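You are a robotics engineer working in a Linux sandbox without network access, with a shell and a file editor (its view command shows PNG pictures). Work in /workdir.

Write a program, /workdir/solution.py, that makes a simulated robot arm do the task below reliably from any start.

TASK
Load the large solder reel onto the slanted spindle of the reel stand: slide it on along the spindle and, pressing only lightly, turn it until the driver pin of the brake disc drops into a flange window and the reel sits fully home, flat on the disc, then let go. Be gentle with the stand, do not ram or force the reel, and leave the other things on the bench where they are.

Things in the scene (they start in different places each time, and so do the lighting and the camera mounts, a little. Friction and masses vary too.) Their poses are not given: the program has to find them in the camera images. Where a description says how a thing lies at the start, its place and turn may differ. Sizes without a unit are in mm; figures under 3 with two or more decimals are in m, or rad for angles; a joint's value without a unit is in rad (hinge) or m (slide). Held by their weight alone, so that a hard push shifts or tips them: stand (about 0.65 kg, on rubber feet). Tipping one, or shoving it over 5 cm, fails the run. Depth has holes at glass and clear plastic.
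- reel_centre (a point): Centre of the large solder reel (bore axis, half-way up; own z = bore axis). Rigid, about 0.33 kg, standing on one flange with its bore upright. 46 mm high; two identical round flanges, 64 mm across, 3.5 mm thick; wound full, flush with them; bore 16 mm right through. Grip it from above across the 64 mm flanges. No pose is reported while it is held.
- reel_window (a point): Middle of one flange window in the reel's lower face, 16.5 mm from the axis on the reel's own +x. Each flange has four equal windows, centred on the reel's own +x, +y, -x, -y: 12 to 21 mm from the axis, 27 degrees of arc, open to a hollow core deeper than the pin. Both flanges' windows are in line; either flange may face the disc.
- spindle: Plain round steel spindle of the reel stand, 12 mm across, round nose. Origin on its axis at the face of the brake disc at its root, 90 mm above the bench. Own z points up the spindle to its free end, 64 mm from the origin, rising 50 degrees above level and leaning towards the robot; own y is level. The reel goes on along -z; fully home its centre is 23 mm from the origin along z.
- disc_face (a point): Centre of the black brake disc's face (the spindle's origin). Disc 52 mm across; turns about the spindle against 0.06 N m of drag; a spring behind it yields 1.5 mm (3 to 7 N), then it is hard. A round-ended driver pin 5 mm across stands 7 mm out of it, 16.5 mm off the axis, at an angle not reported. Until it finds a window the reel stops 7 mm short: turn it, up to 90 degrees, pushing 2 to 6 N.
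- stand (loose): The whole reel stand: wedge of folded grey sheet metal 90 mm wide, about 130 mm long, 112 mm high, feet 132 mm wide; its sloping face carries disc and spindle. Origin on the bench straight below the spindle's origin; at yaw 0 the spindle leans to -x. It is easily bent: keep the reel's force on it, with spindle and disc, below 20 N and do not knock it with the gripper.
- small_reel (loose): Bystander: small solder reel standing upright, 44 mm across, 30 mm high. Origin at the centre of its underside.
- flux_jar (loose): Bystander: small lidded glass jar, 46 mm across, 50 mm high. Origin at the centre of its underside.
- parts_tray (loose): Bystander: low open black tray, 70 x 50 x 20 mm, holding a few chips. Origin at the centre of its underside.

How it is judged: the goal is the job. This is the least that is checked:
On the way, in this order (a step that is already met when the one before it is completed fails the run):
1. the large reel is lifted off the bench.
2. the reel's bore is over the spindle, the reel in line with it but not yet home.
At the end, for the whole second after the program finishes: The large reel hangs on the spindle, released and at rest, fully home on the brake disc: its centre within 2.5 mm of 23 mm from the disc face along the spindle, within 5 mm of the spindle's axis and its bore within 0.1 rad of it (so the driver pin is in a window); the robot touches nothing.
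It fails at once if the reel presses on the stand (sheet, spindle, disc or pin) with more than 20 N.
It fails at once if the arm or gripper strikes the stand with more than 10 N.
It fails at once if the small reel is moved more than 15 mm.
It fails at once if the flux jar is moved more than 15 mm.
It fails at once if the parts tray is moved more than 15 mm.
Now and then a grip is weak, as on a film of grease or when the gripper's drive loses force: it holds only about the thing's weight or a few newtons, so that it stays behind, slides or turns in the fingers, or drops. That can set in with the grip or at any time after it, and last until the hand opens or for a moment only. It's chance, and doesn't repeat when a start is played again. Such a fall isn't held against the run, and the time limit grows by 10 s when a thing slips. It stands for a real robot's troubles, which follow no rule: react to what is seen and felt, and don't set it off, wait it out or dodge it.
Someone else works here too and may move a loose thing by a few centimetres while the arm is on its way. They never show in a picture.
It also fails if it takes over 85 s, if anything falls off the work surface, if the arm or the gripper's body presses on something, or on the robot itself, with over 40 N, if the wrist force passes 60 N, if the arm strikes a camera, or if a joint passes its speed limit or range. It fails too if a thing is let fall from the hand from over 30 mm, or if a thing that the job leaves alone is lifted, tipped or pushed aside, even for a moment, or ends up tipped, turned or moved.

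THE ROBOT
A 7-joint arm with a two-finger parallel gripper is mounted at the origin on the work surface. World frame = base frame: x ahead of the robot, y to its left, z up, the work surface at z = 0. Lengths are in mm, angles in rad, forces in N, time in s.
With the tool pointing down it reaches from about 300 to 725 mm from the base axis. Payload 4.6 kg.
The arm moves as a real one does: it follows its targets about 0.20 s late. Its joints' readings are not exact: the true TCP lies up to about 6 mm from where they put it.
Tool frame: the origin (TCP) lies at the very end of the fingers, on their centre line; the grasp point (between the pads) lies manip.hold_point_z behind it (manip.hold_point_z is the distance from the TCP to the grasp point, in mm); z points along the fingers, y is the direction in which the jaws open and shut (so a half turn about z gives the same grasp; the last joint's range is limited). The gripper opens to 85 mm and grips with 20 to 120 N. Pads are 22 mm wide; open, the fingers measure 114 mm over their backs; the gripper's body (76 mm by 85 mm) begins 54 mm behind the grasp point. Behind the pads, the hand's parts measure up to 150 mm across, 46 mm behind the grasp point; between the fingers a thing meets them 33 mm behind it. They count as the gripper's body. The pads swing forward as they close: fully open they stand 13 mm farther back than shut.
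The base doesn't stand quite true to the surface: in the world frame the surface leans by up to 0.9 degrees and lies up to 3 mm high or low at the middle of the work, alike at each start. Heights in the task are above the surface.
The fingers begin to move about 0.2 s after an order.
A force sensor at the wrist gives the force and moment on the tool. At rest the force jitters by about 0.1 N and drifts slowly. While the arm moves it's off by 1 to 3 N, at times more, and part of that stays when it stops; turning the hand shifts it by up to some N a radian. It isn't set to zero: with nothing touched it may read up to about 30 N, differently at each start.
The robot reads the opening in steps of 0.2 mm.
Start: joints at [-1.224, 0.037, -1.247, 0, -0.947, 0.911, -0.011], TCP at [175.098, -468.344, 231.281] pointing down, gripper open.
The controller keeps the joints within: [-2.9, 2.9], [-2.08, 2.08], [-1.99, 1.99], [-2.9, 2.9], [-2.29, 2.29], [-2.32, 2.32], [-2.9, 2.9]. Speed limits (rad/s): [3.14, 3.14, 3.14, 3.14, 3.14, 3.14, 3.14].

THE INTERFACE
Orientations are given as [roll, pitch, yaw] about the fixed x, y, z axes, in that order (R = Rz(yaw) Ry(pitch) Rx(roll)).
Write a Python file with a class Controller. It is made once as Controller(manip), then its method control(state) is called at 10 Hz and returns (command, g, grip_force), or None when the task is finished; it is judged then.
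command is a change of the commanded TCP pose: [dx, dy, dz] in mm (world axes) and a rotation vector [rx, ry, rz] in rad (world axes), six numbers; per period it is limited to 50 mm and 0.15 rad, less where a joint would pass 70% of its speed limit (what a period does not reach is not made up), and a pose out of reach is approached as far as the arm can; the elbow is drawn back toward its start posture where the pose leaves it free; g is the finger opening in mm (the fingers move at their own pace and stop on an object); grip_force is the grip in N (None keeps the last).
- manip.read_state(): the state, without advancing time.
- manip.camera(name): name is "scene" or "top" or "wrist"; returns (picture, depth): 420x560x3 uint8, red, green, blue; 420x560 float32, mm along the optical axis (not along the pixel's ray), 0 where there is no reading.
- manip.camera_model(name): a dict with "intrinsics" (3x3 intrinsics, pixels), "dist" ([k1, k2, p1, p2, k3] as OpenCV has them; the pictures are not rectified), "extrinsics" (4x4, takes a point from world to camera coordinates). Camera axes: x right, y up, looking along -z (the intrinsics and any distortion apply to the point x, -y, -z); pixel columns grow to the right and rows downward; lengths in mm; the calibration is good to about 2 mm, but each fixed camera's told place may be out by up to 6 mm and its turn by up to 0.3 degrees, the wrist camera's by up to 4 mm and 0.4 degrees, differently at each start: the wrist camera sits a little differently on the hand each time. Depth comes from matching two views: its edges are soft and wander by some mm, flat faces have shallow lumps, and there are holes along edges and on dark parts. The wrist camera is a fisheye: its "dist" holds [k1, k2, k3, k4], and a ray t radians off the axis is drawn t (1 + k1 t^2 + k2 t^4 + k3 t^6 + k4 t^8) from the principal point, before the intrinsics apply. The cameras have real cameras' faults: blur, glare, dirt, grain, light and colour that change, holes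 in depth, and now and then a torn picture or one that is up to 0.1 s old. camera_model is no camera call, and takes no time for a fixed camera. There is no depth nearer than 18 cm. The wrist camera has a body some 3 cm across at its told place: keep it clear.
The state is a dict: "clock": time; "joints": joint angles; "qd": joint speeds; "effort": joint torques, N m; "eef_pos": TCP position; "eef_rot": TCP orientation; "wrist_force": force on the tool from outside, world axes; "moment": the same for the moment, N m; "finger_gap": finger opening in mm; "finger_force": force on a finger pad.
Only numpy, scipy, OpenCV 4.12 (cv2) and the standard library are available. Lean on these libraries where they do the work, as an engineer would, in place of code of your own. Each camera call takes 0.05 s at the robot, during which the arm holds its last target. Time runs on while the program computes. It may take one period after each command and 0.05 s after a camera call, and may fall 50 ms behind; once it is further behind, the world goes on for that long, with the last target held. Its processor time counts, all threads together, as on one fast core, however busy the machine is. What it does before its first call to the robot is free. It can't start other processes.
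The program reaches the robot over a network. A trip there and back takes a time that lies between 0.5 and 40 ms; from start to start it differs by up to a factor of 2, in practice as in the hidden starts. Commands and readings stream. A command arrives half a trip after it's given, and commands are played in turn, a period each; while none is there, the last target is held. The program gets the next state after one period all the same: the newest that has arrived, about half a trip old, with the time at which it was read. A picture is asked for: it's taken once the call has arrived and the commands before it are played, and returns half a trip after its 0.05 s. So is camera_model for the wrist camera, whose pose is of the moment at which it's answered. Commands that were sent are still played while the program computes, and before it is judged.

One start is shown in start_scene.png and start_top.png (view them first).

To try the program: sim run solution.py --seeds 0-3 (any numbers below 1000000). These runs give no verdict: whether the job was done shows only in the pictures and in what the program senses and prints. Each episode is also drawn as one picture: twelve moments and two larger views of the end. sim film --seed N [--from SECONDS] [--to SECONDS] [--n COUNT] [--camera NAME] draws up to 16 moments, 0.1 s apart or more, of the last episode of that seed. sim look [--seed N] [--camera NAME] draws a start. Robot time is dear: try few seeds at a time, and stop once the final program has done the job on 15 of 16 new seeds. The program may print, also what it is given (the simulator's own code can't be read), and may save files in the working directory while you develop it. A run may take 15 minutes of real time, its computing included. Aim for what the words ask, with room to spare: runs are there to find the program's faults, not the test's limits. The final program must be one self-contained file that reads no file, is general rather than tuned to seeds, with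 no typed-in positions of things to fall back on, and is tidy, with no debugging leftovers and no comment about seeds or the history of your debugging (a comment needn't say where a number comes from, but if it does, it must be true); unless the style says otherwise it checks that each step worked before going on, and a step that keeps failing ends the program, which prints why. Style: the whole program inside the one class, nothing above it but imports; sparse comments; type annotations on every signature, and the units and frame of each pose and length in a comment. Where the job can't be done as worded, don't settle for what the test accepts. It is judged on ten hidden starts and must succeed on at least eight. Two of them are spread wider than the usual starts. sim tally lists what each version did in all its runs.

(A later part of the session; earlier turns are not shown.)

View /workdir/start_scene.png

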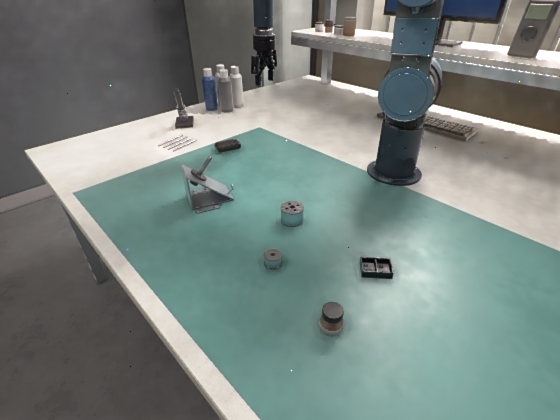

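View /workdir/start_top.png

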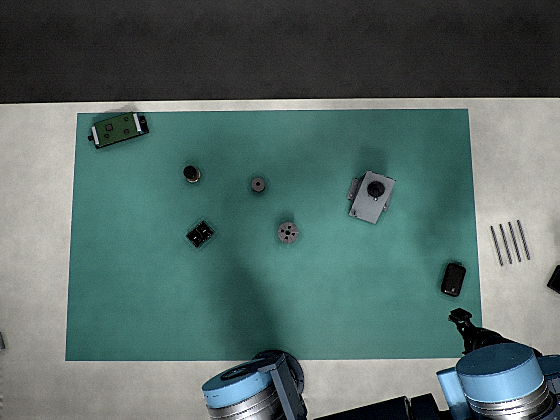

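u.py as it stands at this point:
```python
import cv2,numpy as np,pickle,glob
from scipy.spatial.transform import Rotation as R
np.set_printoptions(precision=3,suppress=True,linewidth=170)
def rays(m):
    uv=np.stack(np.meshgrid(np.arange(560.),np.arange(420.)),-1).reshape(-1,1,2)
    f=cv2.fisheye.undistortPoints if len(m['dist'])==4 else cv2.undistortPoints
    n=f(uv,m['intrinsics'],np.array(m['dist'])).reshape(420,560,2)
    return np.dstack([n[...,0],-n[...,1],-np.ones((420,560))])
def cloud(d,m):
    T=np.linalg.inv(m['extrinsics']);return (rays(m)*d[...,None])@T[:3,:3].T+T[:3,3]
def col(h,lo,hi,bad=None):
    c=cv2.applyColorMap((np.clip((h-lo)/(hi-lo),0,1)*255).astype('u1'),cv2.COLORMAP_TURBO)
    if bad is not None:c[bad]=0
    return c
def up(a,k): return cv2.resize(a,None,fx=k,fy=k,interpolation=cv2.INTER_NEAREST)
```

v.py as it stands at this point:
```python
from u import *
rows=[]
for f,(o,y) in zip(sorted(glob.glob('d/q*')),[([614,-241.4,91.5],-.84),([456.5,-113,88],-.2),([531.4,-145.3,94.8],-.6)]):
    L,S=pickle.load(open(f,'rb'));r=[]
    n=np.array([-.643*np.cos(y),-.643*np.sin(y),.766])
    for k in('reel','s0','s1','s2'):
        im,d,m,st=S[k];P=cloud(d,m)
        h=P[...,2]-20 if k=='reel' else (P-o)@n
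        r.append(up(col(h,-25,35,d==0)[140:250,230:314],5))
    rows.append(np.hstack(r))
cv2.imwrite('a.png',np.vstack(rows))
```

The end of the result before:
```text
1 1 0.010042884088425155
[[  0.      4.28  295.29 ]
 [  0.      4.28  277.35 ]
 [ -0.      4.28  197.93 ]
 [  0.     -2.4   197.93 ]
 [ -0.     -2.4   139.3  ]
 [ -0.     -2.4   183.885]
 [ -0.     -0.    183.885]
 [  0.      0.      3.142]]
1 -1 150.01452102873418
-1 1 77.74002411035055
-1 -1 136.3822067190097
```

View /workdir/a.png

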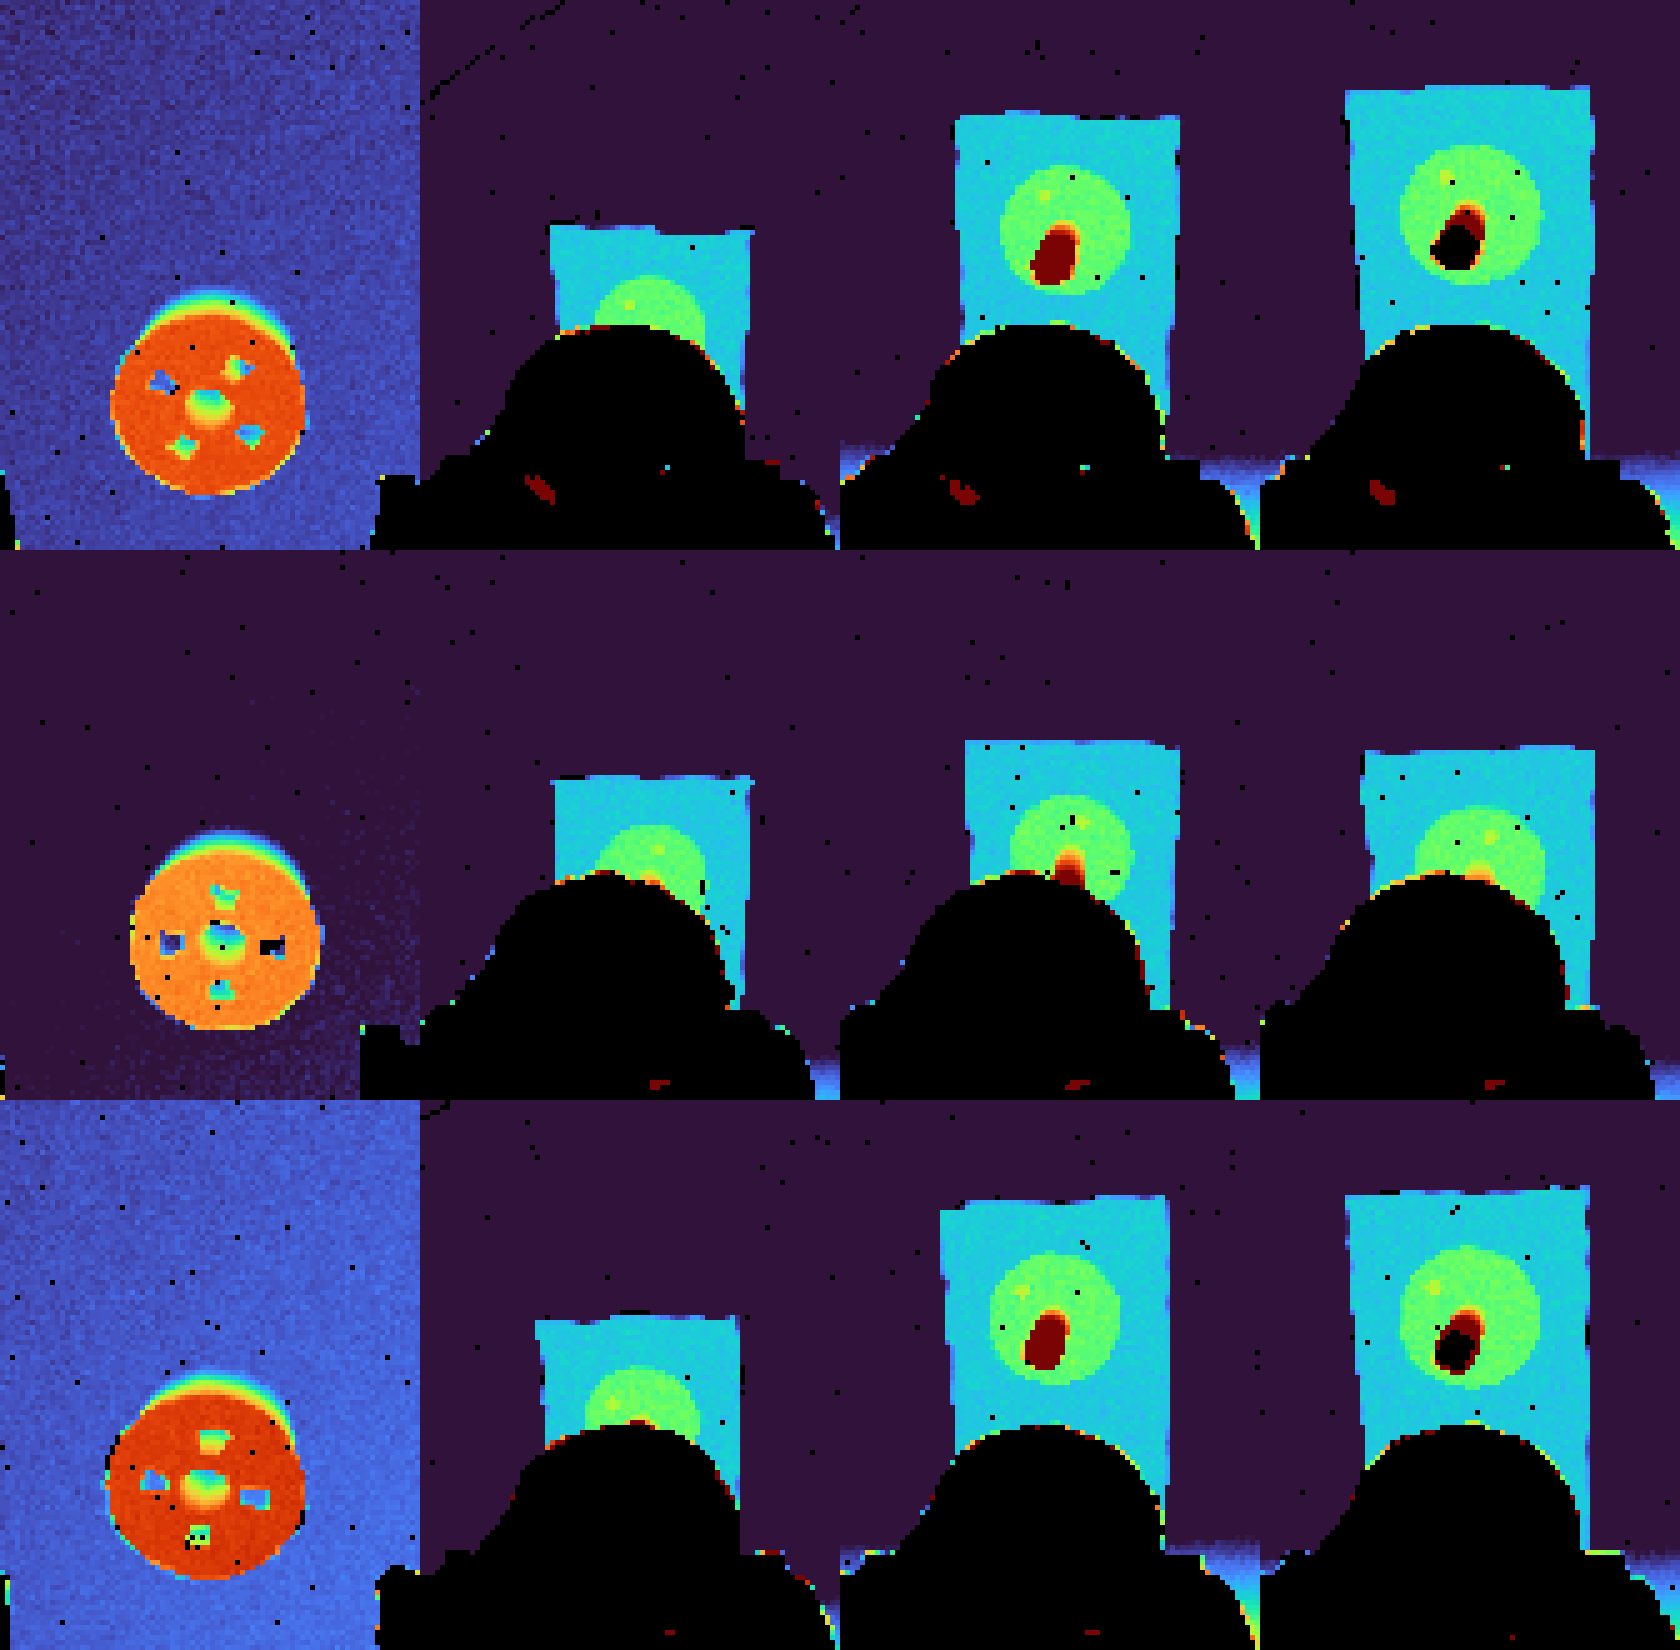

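```bash
cd /workdir; cat > solution.py <<'E'
from typing import Any, Generator, Optional

import cv2
import numpy as np
from scipy import ndimage
from scipy.optimize import least_squares
from scipy.spatial.transform import Rotation


class Controller:
    """Loads the large solder reel onto the slanted spindle of the reel stand.

    Lengths are in mm, angles in rad, forces in N, times in s. Poses are 4x4 matrices, and
    poses and points are in the world frame unless a comment names another.
    Reel frame: origin at the centre of the leading (lower) face, z out of that face,
    x towards the wrist camera's side.
    Seat frame: origin at the centre of the disc's face, z into the disc, x up the slope.
    Steps are generators that yield one commanded TCP pose a period.
    """

    PERIOD = 0.1  # s
    REEL_RADIUS = 32.0  # mm
    REEL_HEIGHT = 46.0  # mm
    BORE_RADIUS = 8.0  # mm
    DISC_RADIUS = 26.0  # mm
    DISC_HEIGHT = 90.0  # mm, seat origin above the bench
    DISC_PROUD = 13.0  # mm, disc face in front of the sheet, along the seat's z
    SPINDLE_LENGTH = 64.0  # mm, along the seat's -z
    PIN_LENGTH = 7.0  # mm, along the seat's -z
    SLOPE = np.radians(40.0)  # spindle from the vertical
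    GRIP_DEPTH = 12.0  # mm, grasp point below the reel's upper face
    OPEN = 85.0  # mm between the pads
    GRIP_FORCE = 80.0  # N
    PRESS = 4.0  # N along the spindle
    SWEEP = np.radians(46.0)  # turn to either side about the spindle
    TRAVEL_HEIGHT = 165.0  # mm, world z of the reel frame that clears the stand
    VIEW_GAP = 84.0  # mm back along the reel's z from a grip, where its face has depth
    SHOULDER = np.array([0.0, 0.0, 295.0])  # mm, world
    WRIST_LENGTH = 368.0  # mm from the last pitch joint to the TCP, along the tool's z
    WRIST_REACH = (310.0, 780.0)  # mm, comfortable range from the shoulder to that joint

    def __init__(self, manip: Any) -> None:
        self.manip = manip
        self.rays = {name: self.pixel_rays(name) for name in ("top", "scene", "wrist")}
        self.read(manip.read_state())
        self.target = self.tool.copy()  # commanded TCP pose
        self.park = self.tool.copy()  # TCP pose that leaves the bench in view
        self.opening = self.OPEN
        self.grip = np.eye(4)  # planned reel pose, tool frame
        self.hold = np.eye(4)  # present reel pose, tool frame
        self.hold_seen = np.zeros(4)  # offset (see see_reel) of the freshly gripped reel
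        self.seat = np.eye(4)  # seat pose
        self.steps = self.run()

    def control(self, state: dict) -> Optional[tuple]:
        self.read(state)
        try:
            pose = next(self.steps)
        except StopIteration:
            return None
        except RuntimeError as reason:
            print(f"Stopped: {reason}")
            return None
        command = np.concatenate(self.difference(self.target, pose))
        self.target = pose
        return command, self.opening, self.GRIP_FORCE

    def read(self, state: dict) -> None:
        self.state = state
        self.tool = self.pose(state["eef_pos"], Rotation.from_euler("xyz", state["eef_rot"]).as_rotvec())
        self.force = np.array(state["wrist_force"])

    # ---- Geometry ----

    @staticmethod
    def pose(position: Any = (0, 0, 0), turn: Any = (0, 0, 0)) -> np.ndarray:
        # position in mm and turn as a rotation vector, both in the parent frame
        matrix = np.eye(4)
        matrix[:3, :3] = Rotation.from_rotvec(turn).as_matrix()
        matrix[:3, 3] = position
        return matrix

    @staticmethod
    def frame(origin: np.ndarray, z: np.ndarray, towards_x: Any) -> np.ndarray:
        # origin in mm, world; z a unit vector, world
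        y = np.cross(z, towards_x)
        y /= np.linalg.norm(y)
        return np.vstack([np.column_stack([np.cross(y, z), y, z, origin]), [0, 0, 0, 1]])

    @staticmethod
    def local(pose: np.ndarray, points: np.ndarray) -> np.ndarray:
        # world points to the pose's own frame, mm
        return (points - pose[:3, 3]) @ pose[:3, :3]

    @staticmethod
    def difference(start: np.ndarray, end: np.ndarray) -> tuple:
        # shift (mm) and rotation vector between two poses, world axes
        return end[:3, 3] - start[:3, 3], Rotation.from_matrix(end[:3, :3] @ start[:3, :3].T).as_rotvec()

    def tool_for(self, reel: np.ndarray, back: float = 0.0) -> np.ndarray:
        # TCP pose that holds the reel `back` mm short of a pose, along that pose's z
        return reel @ self.pose((0, 0, -back)) @ np.linalg.inv(self.hold)

    def raised(self, tool: np.ndarray) -> np.ndarray:
        # the TCP pose at travel height over the given one
        high = tool.copy()
        high[2, 3] = self.TRAVEL_HEIGHT + self.grip[2, 3]
        return high

    def fit_plane(self, points: np.ndarray, plane: np.ndarray, bands: tuple) -> np.ndarray:
        # refines the xy plane of a pose on the world points within ever narrower bands (mm)
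        for band in bands:
            near = points[np.abs(self.local(plane, points)[:, 2]) < band]
            if len(near) < 50:
                break
            centre = near.mean(axis=0)
            normal = np.linalg.eigh(np.cov(near.T))[1][:, 0]
            normal *= np.sign(normal @ plane[:3, 2])
            origin = plane[:3, 3] + normal * ((centre - plane[:3, 3]) @ normal)
            plane = self.frame(origin, normal, plane[:3, 0])
        return plane

    # ---- Seeing ----

    def pixel_rays(self, name: str) -> np.ndarray:
        # each pixel's point at 1 mm of depth, camera frame
        model = self.manip.camera_model(name)
        pixels = np.dstack(np.meshgrid(np.arange(560.0), np.arange(420.0))).reshape(-1, 1, 2)
        undistort = cv2.fisheye.undistortPoints if name == "wrist" else cv2.undistortPoints
        x, y = undistort(pixels, np.array(model["intrinsics"]), np.array(model["dist"]))[:, 0].T
        return np.column_stack([x, -y, -np.ones_like(x)])

    def scan(self, name: str, frames: int = 3) -> dict:
        # "points" and the camera's "eye" in mm, world; "heights" in mm above the "bench" pose
        depths = np.array([self.manip.camera(name)[1].ravel() for _ in range(frames)])
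        camera = np.linalg.inv(self.manip.camera_model(name)["extrinsics"])
        count = (depths > 0).sum(axis=0)
        depth = depths.sum(axis=0) / np.maximum(count, 1)
        rays = self.rays[name]
        good = (count > 0) & (depths.max(axis=0) < 1.02 * depth) & (np.hypot(rays[:, 0], rays[:, 1]) < 1.5)
        points = (rays[good] * depth[good, None]) @ camera[:3, :3].T + camera[:3, 3]
        reach = np.hypot(points[:, 0], points[:, 1])
        points = points[(points[:, 0] > 100) & (reach > 200) & (reach < 880) & (np.abs(points[:, 2] - 60) < 95)]
        bench = self.fit_plane(points[::7], self.pose((500, 0, 0)), (20, 8, 5))
        return {"points": points, "heights": self.local(bench, points)[:, 2], "bench": bench, "eye": camera[:3, 3]}

    @staticmethod
    def best_match(points: np.ndarray, kernel: np.ndarray) -> tuple:
        # world xy (mm) and score of the best match of a kernel on the points' 3 mm plan view
        edges = np.arange(-900.0, 901.0, 3.0)
        plan = (np.histogram2d(points[:, 0], points[:, 1], (edges, edges))[0] > 0).astype(np.float32)
        score = cv2.filter2D(cv2.morphologyEx(plan, cv2.MORPH_CLOSE, np.ones((3, 3))), -1, kernel)
        return edges[list(np.unravel_index(score.argmax(), score.shape))] + 1.5, float(score.max())

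    def fit_round_face(self, view: dict, face: np.ndarray, radius: float) -> Optional[np.ndarray]:
        # centres a pose (z into the face) on a raised round face of the given radius (mm)
        for band in (14.0, 7.0, 5.0):
            points, eye = self.local(face, view["points"]), self.local(face, view["eye"])
            points = points[points[:, 2] > -4]
            crossing = eye[:2] + (points - eye)[:, :2] * (eye[2] / (eye[2] - points[:, 2:]))
            rim = np.abs(np.linalg.norm(crossing, axis=1) - radius) < band
            crossing, on_face = crossing[rim], points[rim, 2] < 2.5
            if min(on_face.sum(), (~on_face).sum()) < 12:
                return None

            def misfit(centre: np.ndarray) -> np.ndarray:
                inside = radius - np.linalg.norm(crossing - centre, axis=1)
                return 0.5 + 0.5 * np.tanh(3 * inside / band) - on_face

            fit = least_squares(misfit, np.zeros(2))
            face = face @ self.pose((*fit.x, 0))
        return face if np.mean(np.abs(fit.fun) > 0.6) < 0.15 else None

    def find_reel(self, view: dict) -> Optional[np.ndarray]:
        # rough pose of the reel standing on the bench
        radius = 3.0 * np.hypot(*np.mgrid[-15:16, -15:16])
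        flange, around = (radius > 23) & (radius < 31), (radius > 35) & (radius < 44)
        level = view["points"][np.abs(view["heights"] - self.REEL_HEIGHT + 1) < 9]
        centre, score = self.best_match(level, flange / flange.sum() - around / around.sum())
        if score < 0.5:
            return None
        bench = view["bench"]
        foot = bench @ [*self.local(bench, np.append(centre, self.REEL_HEIGHT))[:2], 0, 1]
        return self.frame(foot[:3], -bench[:3, 2], foot[:3])

    def measure_reel(self, view: dict, reel: np.ndarray) -> Optional[np.ndarray]:
        # refines a reel pose, keeping its axes, on the upper face in a wrist scan
        face = reel @ self.pose((0, 0, -self.REEL_HEIGHT))
        points = self.local(face, view["points"])
        flange = (np.abs(np.hypot(points[:, 0], points[:, 1]) - 22) < 7) & (np.abs(points[:, 2] + 8) < 20)
        if flange.sum() < 40:
            return None
        face = self.fit_round_face(view, face @ self.pose((0, 0, np.median(points[flange, 2]))), self.REEL_RADIUS)
        return None if face is None else face @ self.pose((0, 0, self.REEL_HEIGHT))

    def find_stand(self, view: dict) -> Optional[np.ndarray]:
        # rough seat pose, from the sloping sheet
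        points, heights = view["points"], view["heights"]
        patch = (3.0 * np.hypot(*np.mgrid[-15:16, -15:16]) < 45).astype(float)
        ahead = points[:, 0] > 0.6 * np.abs(points[:, 1])
        centre, _ = self.best_match(points[ahead & (heights > 66) & (heights < 118)], patch)
        near = (np.linalg.norm(points[:, :2] - centre, axis=1) < 95) & (heights > 20) & (heights < 118)
        if near.sum() < 300:
            return None
        sheet, floor = points[near], np.mean(points[near, 2] - heights[near])
        yaws = np.arange(-1.8, 1.8, 0.03)
        axes = np.sin(self.SLOPE) * np.column_stack([np.cos(yaws), np.sin(yaws), 0 * yaws])
        axes[:, 2] = -np.cos(self.SLOPE)
        along = axes @ (sheet - sheet.mean(axis=0)).T
        counts = np.array([np.histogram(row, 81, (-40.5, 40.5))[0] for row in along], float)
        counts = ndimage.gaussian_filter1d(counts, 2.0, axis=1)
        best, level = np.unravel_index(counts.argmax(), counts.shape)
        flat = sheet[np.abs(along[best] - (level - 40)) < 5]
        if len(flat) < 200:
            return None
        plane = self.frame(flat.mean(axis=0), axes[best], (0, 0, 1))
        middle = np.percentile(self.local(plane, flat)[:, 1], (4, 96)).mean()
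        seat = plane @ self.pose((0, middle, -self.DISC_PROUD))
        return seat @ self.pose(((floor + self.DISC_HEIGHT - seat[2, 3]) / seat[2, 0], 0, 0))

    def level_seat(self, view: dict, seat: np.ndarray) -> np.ndarray:
        # refines a seat pose's axis, and its place along it, on the sheet in a wrist scan
        points = self.local(seat, view["points"])
        bare = (np.abs(points[:, 0] + 25) < 65) & (np.abs(points[:, 1]) < 41)
        bare &= np.hypot(points[:, 0], points[:, 1]) > self.DISC_RADIUS + 4
        sheet = self.fit_plane(view["points"][bare], seat @ self.pose((0, 0, self.DISC_PROUD)), (6, 3, 1.5))
        return sheet @ self.pose((0, 0, -self.DISC_PROUD))

    def displaced(self, reel: np.ndarray, offsets: np.ndarray) -> np.ndarray:
        # reel poses after offsets [x, y, z (mm), pitch about the grasp point], reel frame
        pivot = np.array([0, 0, self.GRIP_DEPTH - self.REEL_HEIGHT])
        change = np.tile(np.eye(4), (len(offsets), 1, 1))
        change[:, :3, :3] = Rotation.from_rotvec(offsets[:, 3:] * [0, 1, 0]).as_matrix()
        change[:, :3, 3] = offsets[:, :3] + pivot - change[:, :3, :3] @ pivot
        return reel @ change

    def see_reel(self, expected: np.ndarray) -> tuple:
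        # Too near for depth: matches the rims and the bore in the wrist picture. Returns the
        # offset (see displaced) from the expected pose (tool frame) and a score up to 1.
        picture = np.mean([self.manip.camera("wrist")[0] for _ in range(3)], axis=0, dtype=np.float32)
        model = self.manip.camera_model("wrist")
        picture = np.log(cv2.GaussianBlur(picture, (0, 0), 0.6) + 20)
        in_camera = np.diag([1, -1, -1, 1]) @ model["extrinsics"] @ self.tool @ expected
        arcs = ((self.REEL_RADIUS, -self.REEL_HEIGHT, np.linspace(-3.07, 3.07, 45)),
                (self.BORE_RADIUS, -self.REEL_HEIGHT, np.linspace(-2.93, 2.93, 15)),
                (self.REEL_RADIUS, 0.0, np.linspace(-1.1, 1.1, 18)))
        outline = np.array([[(radius + side) * np.cos(angle), (radius + side) * np.sin(angle), z, 1]
                            for side in (-1, 1) for radius, z, angles in arcs for angle in angles]).T

        def scores(offsets: np.ndarray) -> np.ndarray:
            points = self.displaced(in_camera, offsets) @ outline
            flat = (points[:, :2] / points[:, 2:3]).transpose(0, 2, 1).reshape(-1, 1, 2)
            pixels = cv2.fisheye.distortPoints(flat, np.array(model["intrinsics"]), np.array(model["dist"]))
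            pixels = pixels.reshape(len(offsets), -1, 2).astype(np.float32)
            colours = cv2.remap(picture, pixels, None, cv2.INTER_LINEAR).reshape(len(offsets), 2, -1, 3, 3)
            contrast = np.linalg.norm((colours[:, 0] - colours[:, 1]).mean(axis=2), axis=2)
            return (contrast / (contrast + 0.2)).mean(axis=1)

        random = np.random.default_rng(0)
        offsets = np.vstack([random.normal(size=(600, 4)) * (2, 2, 2, 0.02),
                             random.normal(size=(2400, 4)) * (5, 2, 8, 0.25)])
        for spread in (1.5, 1.0, 0.7, 0.4, 0.2):
            best = offsets[np.argsort(-scores(offsets))[:12]]
            nearby = random.normal(size=(360, 4)) * (1, 0.7, 1, 0.03) * spread
            offsets = np.vstack([best, np.repeat(best, 30, axis=0) + nearby])
        final = scores(offsets)
        return offsets[final.argmax()], float(final.max())

    # ---- Moving ----

    def wait(self, periods: int) -> Generator:
        # returns the mean wrist force, world axes
        forces = []
        for _ in range(periods):
            yield self.target
            forces.append(self.force)
        return np.mean(forces, axis=0)

    def move(self, goal: np.ndarray, speed: float = 350.0, settle: int = 5, guard: float = np.inf) -> Generator:
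        # Goes straight to a TCP pose at a peak speed in mm/s. Backs off and returns False if
        # the force changes by more than the guard.
        start, resting = self.target, self.force
        shift, turn = self.difference(start, goal)
        count = int(1.5 * max(np.linalg.norm(shift) / speed, np.linalg.norm(turn) / 1.1) / self.PERIOD) + 3
        trail = [self.tool] * 2
        for step in range(1, count + settle + 1):
            phase = min(step / count, 1.0)
            share = phase * phase * (3 - 2 * phase)
            pose = self.pose(turn=turn * share) @ start
            pose[:3, 3] = start[:3, 3] + shift * share
            yield pose
            if np.linalg.norm(self.force - resting) > guard:
                yield trail[-2]
                yield from self.wait(4)
                return False
            trail.append(self.tool)
        if settle >= 5 and np.linalg.norm(self.tool[:3, 3] - goal[:3, 3]) > 4:
            self.target = self.tool.copy()
            return False
        return True

    def reach(self, goal: np.ndarray, speed: float = 350.0) -> Generator:
        # a move to a TCP pose (speed in mm/s) that must arrive
        for _ in range(3):
            if (yield from self.move(goal, speed)):
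                return
        raise RuntimeError(f"the arm cannot reach {np.round(goal[:3, 3])}")

    def close_hand(self) -> Generator:
        for self.opening in (72.0, 69.0, 67.0, 65.5, 64.0, 62.5, 61.0, 50.0):
            yield self.target
        yield from self.wait(5)
        return self.holding()

    def open_hand(self) -> Generator:
        for self.opening in (61.0, 63.0, 65.0, 68.0, self.OPEN):
            yield self.target
        for _ in range(20):
            yield self.target
            if self.state["finger_gap"] > self.OPEN - 3:
                return
        raise RuntimeError("the fingers do not open")

    def holding(self) -> bool:
        return abs(self.state["finger_gap"] - 2 * self.REEL_RADIUS) < 6

    # ---- Picking ----

    def plan_grip(self) -> None:
        # The arm cannot fold enough to point the tool along a near spindle, so the hand
        # leans on the reel, about the jaws' axis, and stays more upright at the stand.
        room = np.linalg.norm(self.local(self.seat, self.SHOULDER)[:2])
        lean = np.clip((self.WRIST_REACH[0] + 10 - room) / self.WRIST_LENGTH, 0.15, 0.4)
        self.grip = (self.pose((0, 0, -self.manip.hold_point_z), (0, lean, 0))
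                     @ self.pose((0, 0, self.REEL_HEIGHT - self.GRIP_DEPTH)))

    def clearance(self, tool: np.ndarray, obstacles: np.ndarray) -> float:
        # mm from the open hand at a TCP pose to world points, a few stray ones aside
        # fingers, knuckles, body and camera as boxes: centre and half size, mm, tool frame
        boxes = np.array([[(0, 0, -25), (13, 59, 22)], [(0, 0, -78), (20, 75, 35)],
                          [(0, 0, -150), (40, 45, 78)], [(65, 15, -150), (38, 22, 27)]])
        if len(obstacles) < 5:
            return np.inf
        beyond = np.abs(self.local(tool, obstacles)[:, None] - boxes[:, 0]) - boxes[:, 1]
        distance = np.linalg.norm(np.maximum(beyond, 0), axis=2) + np.minimum(beyond.max(axis=2), 0)
        return float(np.partition(distance.min(axis=1), 4)[4])

    def obstacles(self, view: dict, reel: np.ndarray) -> np.ndarray:
        # world points (mm) of the things round a reel pose
        distance = np.linalg.norm(view["points"][:, :2] - reel[:2, 3], axis=1)
        return view["points"][(view["heights"] > 14) & (distance > self.REEL_RADIUS + 11) & (distance < 190)]

    def choose_heading(self, reel: np.ndarray, obstacles: np.ndarray) -> tuple:
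        # the reel pose turned about its axis to suit the hand, and the clearance (mm) there
        options = []
        for heading in np.arange(-2.2, 2.21, 0.1):
            turned = self.frame(reel[:3, 3], reel[:3, 2], reel[:3, 3]) @ self.pose(turn=(0, 0, heading))
            tool = self.tool_for(turned)
            span = np.linalg.norm(tool[:3, 3] - self.WRIST_LENGTH * tool[:3, 2] - self.SHOULDER)
            strain = abs(span - np.clip(span, *self.WRIST_REACH))
            room = min(self.clearance(self.tool_for(turned, back), obstacles) for back in (0, 45))
            swing = np.linalg.norm(self.difference(self.target, tool)[1])
            options.append((min(room, 22) - strain - 3 * abs(heading) - 1.5 * swing, turned, room))
        return max(options, key=lambda option: option[0])[1:]

    def locate_reel(self) -> Generator:
        # returns the reel's rough pose and the scan that showed it
        for _ in range(2):
            for name in ("top", "scene", "wrist"):
                view = self.scan(name, 2)
                reel = self.find_reel(view)
                if reel is not None:
                    return reel, view
            yield from self.move(self.park)
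        raise RuntimeError("the large reel is not to be seen standing on the bench")

    def pick(self) -> Generator:
        # returns the pose from which the reel was lifted, or None
        self.hold = self.grip
        reel, overview = yield from self.locate_reel()
        known = self.obstacles(overview, reel)
        reel, _ = self.choose_heading(reel, known)
        yield from self.reach(self.raised(self.tool_for(reel)), 450)
        view = self.scan("wrist", 2)
        reel = self.find_reel(view)
        if reel is None:
            return None
        hidden = known[self.local(self.tool, known)[:, 0] < -40]
        reel, room = self.choose_heading(reel, np.vstack([self.obstacles(view, reel), hidden]))
        if room < 2:
            print("No room for the fingers beside the reel.")
            return None
        if np.linalg.norm(self.difference(self.target, self.tool_for(reel))[1]) > 0.15:
            yield from self.move(self.raised(self.tool_for(reel)), settle=0)
        yield from self.reach(self.tool_for(reel, self.VIEW_GAP), 200)
        view = self.scan("wrist")
        reel = self.measure_reel(view, reel)
        if reel is None or self.clearance(self.tool_for(reel), self.obstacles(view, reel)) < 2:
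            return None
        if not (yield from self.take(reel)):
            return None
        yield from self.move(self.tool_for(reel, 18), 60)
        if not self.check_hold(3.0, 0.1):
            yield from self.put_down(reel)
            return None
        return reel

    def take(self, reel: np.ndarray) -> Generator:
        # comes in along the axis of a reel pose and grips; returns whether the reel is held
        self.hold = self.grip
        short = 26.0  # mm along the reel's z: the open fingertips are still clear of it
        if not (yield from self.move(self.tool_for(reel, short), 120, guard=10)):
            return False
        offset, score = self.see_reel(self.grip @ self.pose((0, 0, short)))
        if score < 0.35 or np.linalg.norm(offset[:2]) > 6:
            return False
        if not (yield from self.move(self.tool_for(reel), 45, settle=2, guard=7)):
            return False
        if not (yield from self.close_hand()):
            return False
        self.hold_seen, _ = self.see_reel(self.grip)
        # The jaws centre the reel, which shows the camera's sideways error.
        self.hold = self.grip @ self.pose((0, self.hold_seen[1], 0))
        return True

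    def check_hold(self, shift_limit: float, pitch_limit: float) -> bool:
        # updates the hold; False if the reel has slipped past the limits (mm, rad; reel frame)
        if not self.holding():
            return False
        offset, score = self.see_reel(self.grip)
        slip = offset - self.hold_seen
        shift, pitch = np.hypot(slip[0], slip[2]), abs(slip[3])
        if score < 0.3:
            return False
        if shift > 2.5 or pitch > 0.06:
            slip[1] = self.hold_seen[1]
            self.hold = self.displaced(self.grip, slip[None])[0]
        return shift < shift_limit and pitch < pitch_limit

    def put_down(self, place: np.ndarray) -> Generator:
        # stands the reel back at a pose on the bench, from straight above it
        print("The reel slipped in the fingers.")
        if self.holding():
            yield from self.move(self.tool_for(place, 14), 200, settle=3)
            yield from self.move(self.tool_for(place, -1), 14, settle=2, guard=4)
        yield from self.open_hand()

    # ---- Loading ----

    def sight_stand(self) -> Generator:
        # measures the seat from just off the spindle's end, looking over the held reel
        for attempt in range(4):
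            lookout = self.seat @ self.pose((-28 - 3 * attempt, 0, -105))
            yield from self.reach(self.tool_for(lookout), 200)
            view = self.scan("wrist")
            rough = self.find_stand(view)
            if rough is None:
                continue
            seat = self.fit_round_face(view, self.level_seat(view, rough), self.DISC_RADIUS)
            previous, self.seat = self.seat, rough if seat is None else self.level_seat(view, seat)
            shift, turn = self.difference(previous, self.seat)
            if not self.holding() or (seat is not None and np.linalg.norm(shift) < 20 and np.linalg.norm(turn) < 0.12):
                return
        raise RuntimeError("the brake disc cannot be made out")

    def gap(self) -> float:
        # mm from the held reel's leading face to the disc, along the seat's z
        return float(-self.local(self.seat, (self.tool @ self.hold)[:3, 3])[2])

    @staticmethod
    def give_way(load: np.ndarray, deadband: float) -> np.ndarray:
        # one period's sideways step (mm) under a load (N), both in the seat frame
        size = np.linalg.norm(load[:2])
        return load[:2] / max(size, 1e-6) * np.clip(0.1 * (size - deadband), 0, 0.35)

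    def thread(self) -> Generator:
        # slides the reel on to just short of the pin; returns whether it got there
        gap, side = self.SPINDLE_LENGTH + 5, np.zeros(2)  # mm, seat frame
        if not (yield from self.move(self.tool_for(self.seat, gap), 70, guard=6)):
            return False
        self.tare = yield from self.wait(3)
        blocked = 0
        while gap > self.PIN_LENGTH + 5 and self.holding():
            load = (self.force - self.tare) @ self.seat[:3, :3]
            side += self.give_way(load, 1.0)
            speed = 6.0 if gap > self.SPINDLE_LENGTH - 9 else 16.0  # mm/s
            if -load[2] > self.PRESS:
                gap = max(gap + 0.1, self.gap() - 0.3)
            else:
                gap -= speed * self.PERIOD * np.clip((self.PRESS + 0.5 - np.linalg.norm(load)) / 3, 0.1, 1)
            blocked += np.linalg.norm(load) > 3
            if blocked > 35:
                return False
            yield self.tool_for(self.seat @ self.pose((*side, -gap)))
        return self.gap() < self.SPINDLE_LENGTH - 6

    def turn_home(self) -> Generator:
        # presses lightly and turns to and fro until the reel has gone in over the pin
        start = np.linalg.inv(self.seat) @ self.target @ self.hold  # reel pose, seat frame
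        side, gap = start[:2, 3].copy(), -start[2, 3]
        angle, direction, rate, reversals, seated, push = 0.0, 1.0, 0.0, 0, 0, 0.0
        for _ in range(220):
            load = (self.force - self.tare) @ self.seat[:3, :3]
            push = 0.4 * push - 0.6 * load[2]
            over_pin = self.gap() < self.PIN_LENGTH / 2 - 0.5
            seated = seated + 1 if over_pin and push > self.PRESS - 1 else 0
            if seated >= 6 or reversals > 2 or gap < -5 or not self.holding():
                break
            side += self.give_way(load, 2.0)
            gap -= np.clip(0.08 * (self.PRESS + load[2]), -0.6, 0.35)
            rate = min(rate + 0.1, 0.3) if push > 2.2 and not over_pin else 0.0  # rad/s
            angle += direction * rate * self.PERIOD
            if direction * angle > self.SWEEP:
                direction, reversals, rate = -direction, reversals + 1, -0.1
            yield self.tool_for(self.seat @ self.pose((*side, -gap), (0, 0, angle)))

    def let_go(self) -> Generator:
        # releases, backs off along the spindle and returns the reel's pose on it, or None
        yield from self.open_hand()
        self.hold = self.grip
        away = self.pose(self.seat[:3, 2] * (self.gap() - self.VIEW_GAP + 20))
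        yield from self.move(away @ self.target, 120, settle=0)
        for extra in (8.0, 25.0):  # mm along the seat's -z
            yield from self.reach(self.tool_for(self.seat, self.VIEW_GAP + extra), 150)
            view = self.scan("wrist")
            self.seat = self.level_seat(view, self.seat)
            reel = self.measure_reel(view, self.seat)
            if reel is not None:
                return reel
        return None

    def seat_reel(self) -> Generator:
        # returns True once the released reel is seen home, False if it is not on the spindle
        for _ in range(4):
            if self.holding():
                yield from self.turn_home()
            reel = yield from self.let_go()
            if reel is None:
                return False
            proud = -self.local(self.seat, reel[:3, 3])[2]  # mm, along the seat's -z
            if proud < 2.0:
                print(f"The reel is home: {proud:.1f} mm from the disc.")
                return True
            print(f"The reel stands {proud:.1f} mm off the disc; gripping it again.")
            self.tare = yield from self.wait(3)
            yield from self.take(reel)
        yield from self.let_go()
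        raise RuntimeError("the reel is on the spindle but will not go home")

    def mount(self, place: np.ndarray) -> Generator:
        # carries the reel from a pose on the bench onto the spindle; returns whether it is on
        yield from self.move(self.raised(self.target), settle=0)
        before = (self.seat @ [-30, 0, -130, 1])[:3]  # mm, world
        upright = self.frame(before, np.array([0.0, 0.0, -1.0]), self.seat[:3, 0])
        yield from self.move(self.raised(self.tool_for(upright)), settle=0)
        for _ in range(3):
            if not self.holding():
                break
            yield from self.sight_stand()
            if not self.check_hold(10.0, 0.25):
                break
            if (yield from self.thread()):
                return True
            print("The reel did not slide onto the spindle.")
            yield from self.move(self.pose(self.seat[:3, 2] * (self.gap() - 85)) @ self.target, 50, settle=0)
        if self.holding():
            yield from self.move(self.raised(self.tool_for(upright)), settle=0)
            yield from self.move(self.raised(self.tool_for(place)))
            self.check_hold(np.inf, np.inf)
        yield from self.put_down(place)
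        return False

    def run(self) -> Generator:
        seats = (self.find_stand(self.scan(name, 2)) for name in ("top", "top", "scene"))
        self.seat = next((seat for seat in seats if seat is not None), None)
        if self.seat is None:
            raise RuntimeError("the reel stand is not to be seen")
        for _ in range(6):
            self.plan_grip()
            place = yield from self.pick()
            if place is not None and (yield from self.mount(place)) and (yield from self.seat_reel()):
                return
            if self.opening < self.OPEN:
                yield from self.open_hand()
            yield from self.move(self.raised(self.target))
        raise RuntimeError("the reel could not be picked up and put on the spindle")
E
cat > dbg.txt <<'E'


import pickle, time, inspect, os
Base = Controller
class Spy:
    def __init__(s, m, o): s.m=m; s.o=o; s.hold_point_z=m.hold_point_z; s.buf=[]
    def read_state(s): return s.m.read_state()
    def camera(s,n):
        r=s.m.camera(n); s.buf.append(r); return r
    def camera_model(s,n):
        r=s.m.camera_model(n)
        if s.buf: s.o.shots.append(dict(tag=list(s.o.stack),name=n,frames=s.buf,model=r,tool=s.o.tool,t=s.o.state['clock'],grip=s.o.grip,seat=s.o.seat,args=s.o.args)); s.buf=[]
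        return r
def short(r):
    if isinstance(r,np.ndarray) and r.shape==(4,4): return f'P{r[:3,3].round(1)} z{r[:3,2].round(3)}'
    if isinstance(r,tuple): return ' '.join(short(x) for x in r)
    if isinstance(r,dict): return ''
    if isinstance(r,(float,np.ndarray)): return str(np.round(r,2))
    return str(r)
class Controller(Base):
    def __init__(s,m):
        np.set_printoptions(suppress=True,linewidth=200)
        s.shots=[];s.stack=[];s.log=[];s.ev=[];s.args=None
        super().__init__(Spy(m,s))
    def control(s,st):
        r=super().control(st)
        s.log.append(dict(tag=list(s.stack),st=st,tool=s.tool,target=s.target,seat=s.seat,hold=s.hold,tare=getattr(s,'tare',None)))
        if r is None or (st['clock']>83 and not hasattr(s,'dumped')):
            s.dumped=1;n='d/r%d.pkl'%(time.time()*1000%1e9);pickle.dump((s.log,s.shots,s.ev),open(n,'wb'));print('DUMP',n)
        return r
def wrap(n):
    f=getattr(Base,n)
    def note(s,r):
        s.stack.pop();print(f"#{s.state['clock']:.1f} {n} {short(r)}")
    if inspect.isgeneratorfunction(f):
        def w(s,*a,**k):
            s.stack.append(n);r=yield from f(s,*a,**k);note(s,r);return r
    else:
        def w(s,*a,**k):
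            s.stack.append(n);s.args=a if n=='see_reel' else None;r=f(s,*a,**k);note(s,r);return r
    setattr(Controller,n,w)
for n in 'find_reel find_lying_reel stand_up measure_reel find_stand level_seat see_reel choose_heading pick take check_hold put_down sight_stand thread turn_home let_go mount'.split():
    if hasattr(Base,n): wrap(n)
E
cat > go.sh <<'E'
#!/bin/bash
# usage: go.sh seeds [extra]
cat solution.py dbg.txt $2 > dev.py
sim run dev.py --seeds $1 > out.txt 2>&1
awk '/^seed [0-9]+:/{s=$2;sub(":","",s)} /DUMP/{system("mv " $2 " d/s" s ".pkl")}' out.txt
cat out.txt >> all.txt
E
chmod +x go.sh; ./go.sh 0-2; cat out.txt; df -h . | tail -1
```

```text
seed 0: ran (20.46 s, 0.17 s of it while the program computed)
  peaks (forces smoothed over 0.04 s; joint_speed as a share of its limit): {'wrist_N': 10.52, 'joint_speed': 0.31}
  printed:
    #0.1 find_stand P[ 617.  -237.    97.9] z[ 0.429 -0.479 -0.766]
    #0.1 find_reel P[688.6  58.    4.8] z[ 0.003 -0.011 -1.   ]
    #0.1 choose_heading P[688.6  58.    4.8] z[ 0.003 -0.011 -1.   ] 110.39
    #3.6 find_reel P[676.2  55.1  -1. ] z[-0.007 -0.009 -1.   ]
    #3.6 choose_heading P[676.2  55.1  -1. ] z[-0.007 -0.009 -1.   ] 112.16
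    #5.2 measure_reel P[677.8  56.1  -1.3] z[-0.007 -0.009 -1.   ]
    #6.9 see_reel [-1.36 -0.06  0.93 -0.07] 0.63
    #9.8 see_reel [-3.7   0.35  3.3  -0.03] 0.72
    #9.8 take True
    #11.3 see_reel [-3.26  0.3   2.87 -0.02] 0.73
    #11.3 check_hold True
    #11.3 pick P[677.8  56.1  -1.3] z[-0.007 -0.009 -1.   ]
    #15.7 find_stand P[ 608.7 -236.1   91.5] z[ 0.429 -0.479 -0.766]
    #15.7 level_seat P[ 608.6 -236.    91.5] z[ 0.433 -0.486 -0.759]
    #16.7 find_stand P[ 608.5 -236.1   91.4] z[ 0.429 -0.479 -0.766]
    #16.7 level_seat P[ 608.5 -236.    91.4] z[ 0.431 -0.485 -0.761]
    #17.8 find_stand P[ 608.7 -236.1   91.5] z[ 0.429 -0.479 -0.766]
    #17.8 level_seat P[ 608.6 -236.    91.5] z[ 0.431 -0.485 -0.761]
    #18.8 find_stand P[ 608.6 -236.2   91.5] z[ 0.429 -0.479 -0.766]
    #18.8 level_seat P[ 608.5 -236.1   91.5] z[ 0.431 -0.485 -0.761]
    Stopped: the brake disc cannot be made out
    DUMP d/r217260519.pkl
seed 1: stopped at 35.05 s: the program stopped with an error, or used up its computing time (35.05 s, 0.33 s of it while the program computed)
  peaks (forces smoothed over 0.04 s; joint_speed as a share of its limit): {'wrist_N': 22.72, 'joint_speed': 0.57}
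  printed:
    Traceback (most recent call last):
      File "/workdir/dev.py", line 615, in control
        s.dumped=1;n='d/r%d.pkl'%(time.time()*1000%1e9);pickle.dump((s.log,s.shots,s.ev),open(n,'wb'));print('DUMP',n)
                                                        ~~~~~~~~~~~^^^^^^^^^^^^^^^^^^^^^^^^^^^^^^^^^^^
    OSError: [Errno 27] File too large
    #0.1 find_stand P[ 448.6 -106.6   91.4] z[ 0.629 -0.134 -0.766]
    #0.1 find_reel P[391.6 343.1  -2. ] z[ 0.002 -0.007 -1.   ]
    #0.1 choose_heading P[391.6 343.1  -2. ] z[ 0.002 -0.007 -1.   ] inf
    #4.0 find_reel P[388.3 333.6  -5.3] z[-0.004 -0.018 -1.   ]
    #4.0 choose_heading P[388.3 333.6  -5.3] z[-0.004 -0.018 -1.   ] 128.3
    #5.7 measure_reel P[389.8 334.7  -5.7] z[-0.004 -0.018 -1.   ]
    #7.5 see_reel [-0.53 -0.31  0.07 -0.01] 0.7
    #10.5 see_reel [-0.87 -3.61  0.25 -0.01] 0.73
    #10.5 take True
    #12.0 see_reel [-3.88 -3.56  2.18 -0.02] 0.68
    #12.0 check_hold False
    The reel slipped in the fingers.
    #15.8 put_down None
    #15.8 pick None
    #17.3 find_reel P[394.6 346.2  -1.8] z[ 0.002 -0.007 -1.   ]
    #17.3 choose_heading P[394.6 346.2  -1.8] z[ 0.002 -0.007 -1.   ] 11.09
    #18.4 find_reel P[391.3 336.5  -5.2] z[-0.003 -0.019 -1.   ]
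    #18.4 choose_heading P[391.3 336.5  -5.2] z[-0.003 -0.019 -1.   ] 28.49
    #20.0 measure_reel P[392.6 336.   -5.7] z[-0.003 -0.019 -1.   ]
    #21.8 see_reel [-0.41 -0.33  0.06 -0.01] 0.71
    #24.7 see_reel [-0.48 -3.44  0.16 -0.01] 0.72
    #24.7 take True
    #26.3 see_reel [-2.6  -3.29  1.45 -0.02] 0.68
    #26.3 check_hold True
    #26.3 pick P[392.6 336.   -5.7] z[-0.003 -0.019 -1.   ]
    #31.4 find_stand P[ 449.4 -111.5   88.3] z[ 0.629 -0.134 -0.766]
    #31.4 level_seat P[ 449.3 -111.6   88.3] z[ 0.628 -0.125 -0.768]
    #32.5 find_stand P[ 449.3 -111.8   88.4] z[ 0.629 -0.134 -0.766]
    #32.5 level_seat P[ 449.3 -111.9   88.4] z[ 0.628 -0.126 -0.768]
    #33.6 find_stand P[ 449.3 -111.7   88.4] z[ 0.629 -0.134 -0.766]
    #33.6 level_seat P[ 449.3 -111.8   88.4] z[ 0.628 -0.125 -0.768]
    #34.7 find_stand P[ 449.3 -111.6   88.4] z[ 0.629 -0.134 -0.766]
    #34.7 level_seat P[ 449.3 -111.7   88.5] z[ 0.628 -0.125 -0.768]
    Stopped: the brake disc cannot be made out
seed 2: ran (19.89 s, 0.43 s of it while the program computed)
  peaks (forces smoothed over 0.04 s; joint_speed as a share of its limit): {'wrist_N': 29.51, 'joint_speed': 0.4}; upsets: ['reel was moved 19 mm at 2.4 s']
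  printed:
    #0.1 find_stand P[ 457.5 -146.4   97. ] z[ 0.457 -0.452 -0.766]
    #0.1 find_reel P[529.8 -35.    6.2] z[ 0.007 -0.012 -1.   ]
    #0.1 choose_heading P[529.8 -35.    6.2] z[ 0.007 -0.012 -1.   ] 23.07
    #3.0 find_reel P[529.3 -47.3   0.6] z[-0.004 -0.017 -1.   ]
    #3.0 choose_heading P[529.3 -47.3   0.6] z[-0.004 -0.017 -1.   ] 22.38
    #4.7 measure_reel P[532.1 -45.9  -0.6] z[-0.004 -0.017 -1.   ]
    #6.5 see_reel [-0.46 -0.37  0.59 -0.03] 0.5
    #9.4 see_reel [-4.43 -0.41  3.59 -0.03] 0.59
    #9.4 take True
    #10.8 see_reel [-4.59 -0.48  3.91 -0.03] 0.58
    #10.8 check_hold True
    #10.8 pick P[532.1 -45.9  -0.6] z[-0.004 -0.017 -1.   ]
    #14.9 find_stand P[ 446.3 -148.1   91.1] z[ 0.443 -0.466 -0.766]
    #14.9 level_seat P[ 446.2 -148.    91. ] z[ 0.451 -0.471 -0.758]
    #16.0 find_stand P[ 446.2 -148.2   91.1] z[ 0.443 -0.466 -0.766]
    #16.0 level_seat P[ 446.1 -148.1   91.1] z[ 0.452 -0.469 -0.759]
    #17.1 find_stand P[ 446.3 -148.1   91.1] z[ 0.443 -0.466 -0.766]
    #17.1 level_seat P[ 446.2 -148.    91.1] z[ 0.452 -0.47  -0.758]
    #18.2 find_stand P[ 446.4 -148.1   91.2] z[ 0.443 -0.466 -0.766]
    #18.2 level_seat P[ 446.2 -148.    91.2] z[ 0.452 -0.47  -0.759]
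    Stopped: the brake disc cannot be made out
    DUMP d/r217259208.pkl
seed 0 drawn, picture: /workdir/pics/film_8_0.png
seed 1 drawn, picture: /workdir/pics/film_8_1.png
seed 2 drawn, picture: /workdir/pics/film_8_2.png
3 run
/dev/vda        252G  2.0G   80G   3% /
mv: missing destination file operand after 'd/s1.pkl'
Try 'mv --help' for more information.
```

```bash
cd /workdir; ls -la d; rm -f d/r*; cat > off.py <<'E'
from u import *
import importlib,solution
class Fake:
    hold_point_z=18.7
    def set(s,sh): s.sh=sh;s.i=0
    def camera(s,n):
        s.i+=1;im,d=s.sh['frames'][(s.i-1)%len(s.sh['frames'])]
        if im.ndim==1: im=cv2.imdecode(im,-1);d=cv2.imdecode(d,-1).astype('f4')/20
        return im,d
    def camera_model(s,n): return s.sh['model']
RY={}
def ctl(sh):
    c=solution.Controller.__new__(solution.Controller);c.manip=Fake();c.manip.set(sh)
    if sh['name'] not in RY: RY[sh['name']]=c.pixel_rays(sh['name'])
    c.rays=RY;c.tool=sh['tool'];c.grip=c.hold=sh['grip'];c.seat=sh['seat'];return c
def load(s): return pickle.load(open(f'd/s{s}.pkl','rb'))
def proj(sh,P):
    m=sh['model'];q=(P@m['extrinsics'][:3,:3].T+m['extrinsics'][:3,3])*[1,-1,-1]
    return cv2.fisheye.distortPoints((q[:,:2]/q[:,2:]).reshape(-1,1,2),m['intrinsics'],m['dist'])[:,0]
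def circ(T,r,z,n=60):
    a=np.linspace(0,6.283,n);return (T@np.array([r*np.cos(a),r*np.sin(a),0*a+z,0*a+1]))[:3].T
def draw(sh,cs,box=(225,175,325,285),k=5):
    c=ctl(sh);im=np.mean([c.manip.camera(0)[0] for _ in range(3)],0)[box[1]:box[3],box[0]:box[2],::-1];im=(im/im.max()*255).astype('u1')
    im=cv2.resize(im,None,fx=k,fy=k,interpolation=cv2.INTER_CUBIC)
    for P,cl in cs:
        for p in (proj(sh,P)-box[:2]+.5)*k-.5: cv2.circle(im,tuple(np.round(p).astype(int)),1,cl,-1)
    return im
E
cat > v.py <<'E'
from off import *
rows=[]
for s in(0,2):
    L,S,_=load(s);r=[]
    for sh in S:
        if sh['tag'][-1:]==['see_reel'] and len(r)<2:
            c=ctl(sh);o,sc=c.see_reel(*sh['args']);T0=sh['tool']@sh['args'][0];T=c.displaced(T0,o[None])[0]
            r.append(draw(sh,[(circ(t,a,b,40),cl) for t,cl in((T,(0,0,255)),(T0,(0,255,255))) for a,b in((32,-46),(8,-46),(32,0))]))
    sh=[x for x in S if 'sight_stand' in x['tag']][0];c=ctl(sh);v=c.scan('wrist');st=c.level_seat(v,c.find_stand(v))
    r.append(draw(sh,[(circ(st,26,0),(0,0,255))],(225,135,325,245)))
    p=c.local(st,v['points']);k=np.hypot(p[:,0],p[:,1])<35;print(np.histogram(p[k,2],np.arange(-6,16))[0])
    rows.append(np.hstack(r))
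cv2.imwrite('a.png',np.vstack(rows))
E
python3 v.py
```

View /workdir/a.png

```text
total 235420
drwxr-xr-x 2 agent agent     4096 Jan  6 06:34 .
drwxr-xr-x 4 agent agent     4096 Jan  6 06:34 ..
-rw-r--r-- 1 agent agent  4941365 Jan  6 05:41 p1799214117751.pkl
-rw-r--r-- 1 agent agent  4941365 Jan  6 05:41 p1799214118081.pkl
-rw-r--r-- 1 agent agent 21656685 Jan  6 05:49 q1799214583391.pkl
-rw-r--r-- 1 agent agent 21666341 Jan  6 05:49 q1799214586494.pkl
-rw-r--r-- 1 agent agent 21651178 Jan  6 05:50 q1799214656645.pkl
-rw-r--r-- 1 agent agent 67108864 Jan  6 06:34 r217283487.pkl
-rw-r--r-- 1 agent agent 49544596 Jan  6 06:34 s0.pkl
-rw-r--r-- 1 agent agent 49537609 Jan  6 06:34 s2.pkl
[  1   1   0   6   3   4   5   9   6 162 193  19   8   7   2   2   2  11 168 147   3]
[  3   1   2   3   3   1   6   9  14 168 193  10   6   0   2   4   8  12 191 122   4]
```

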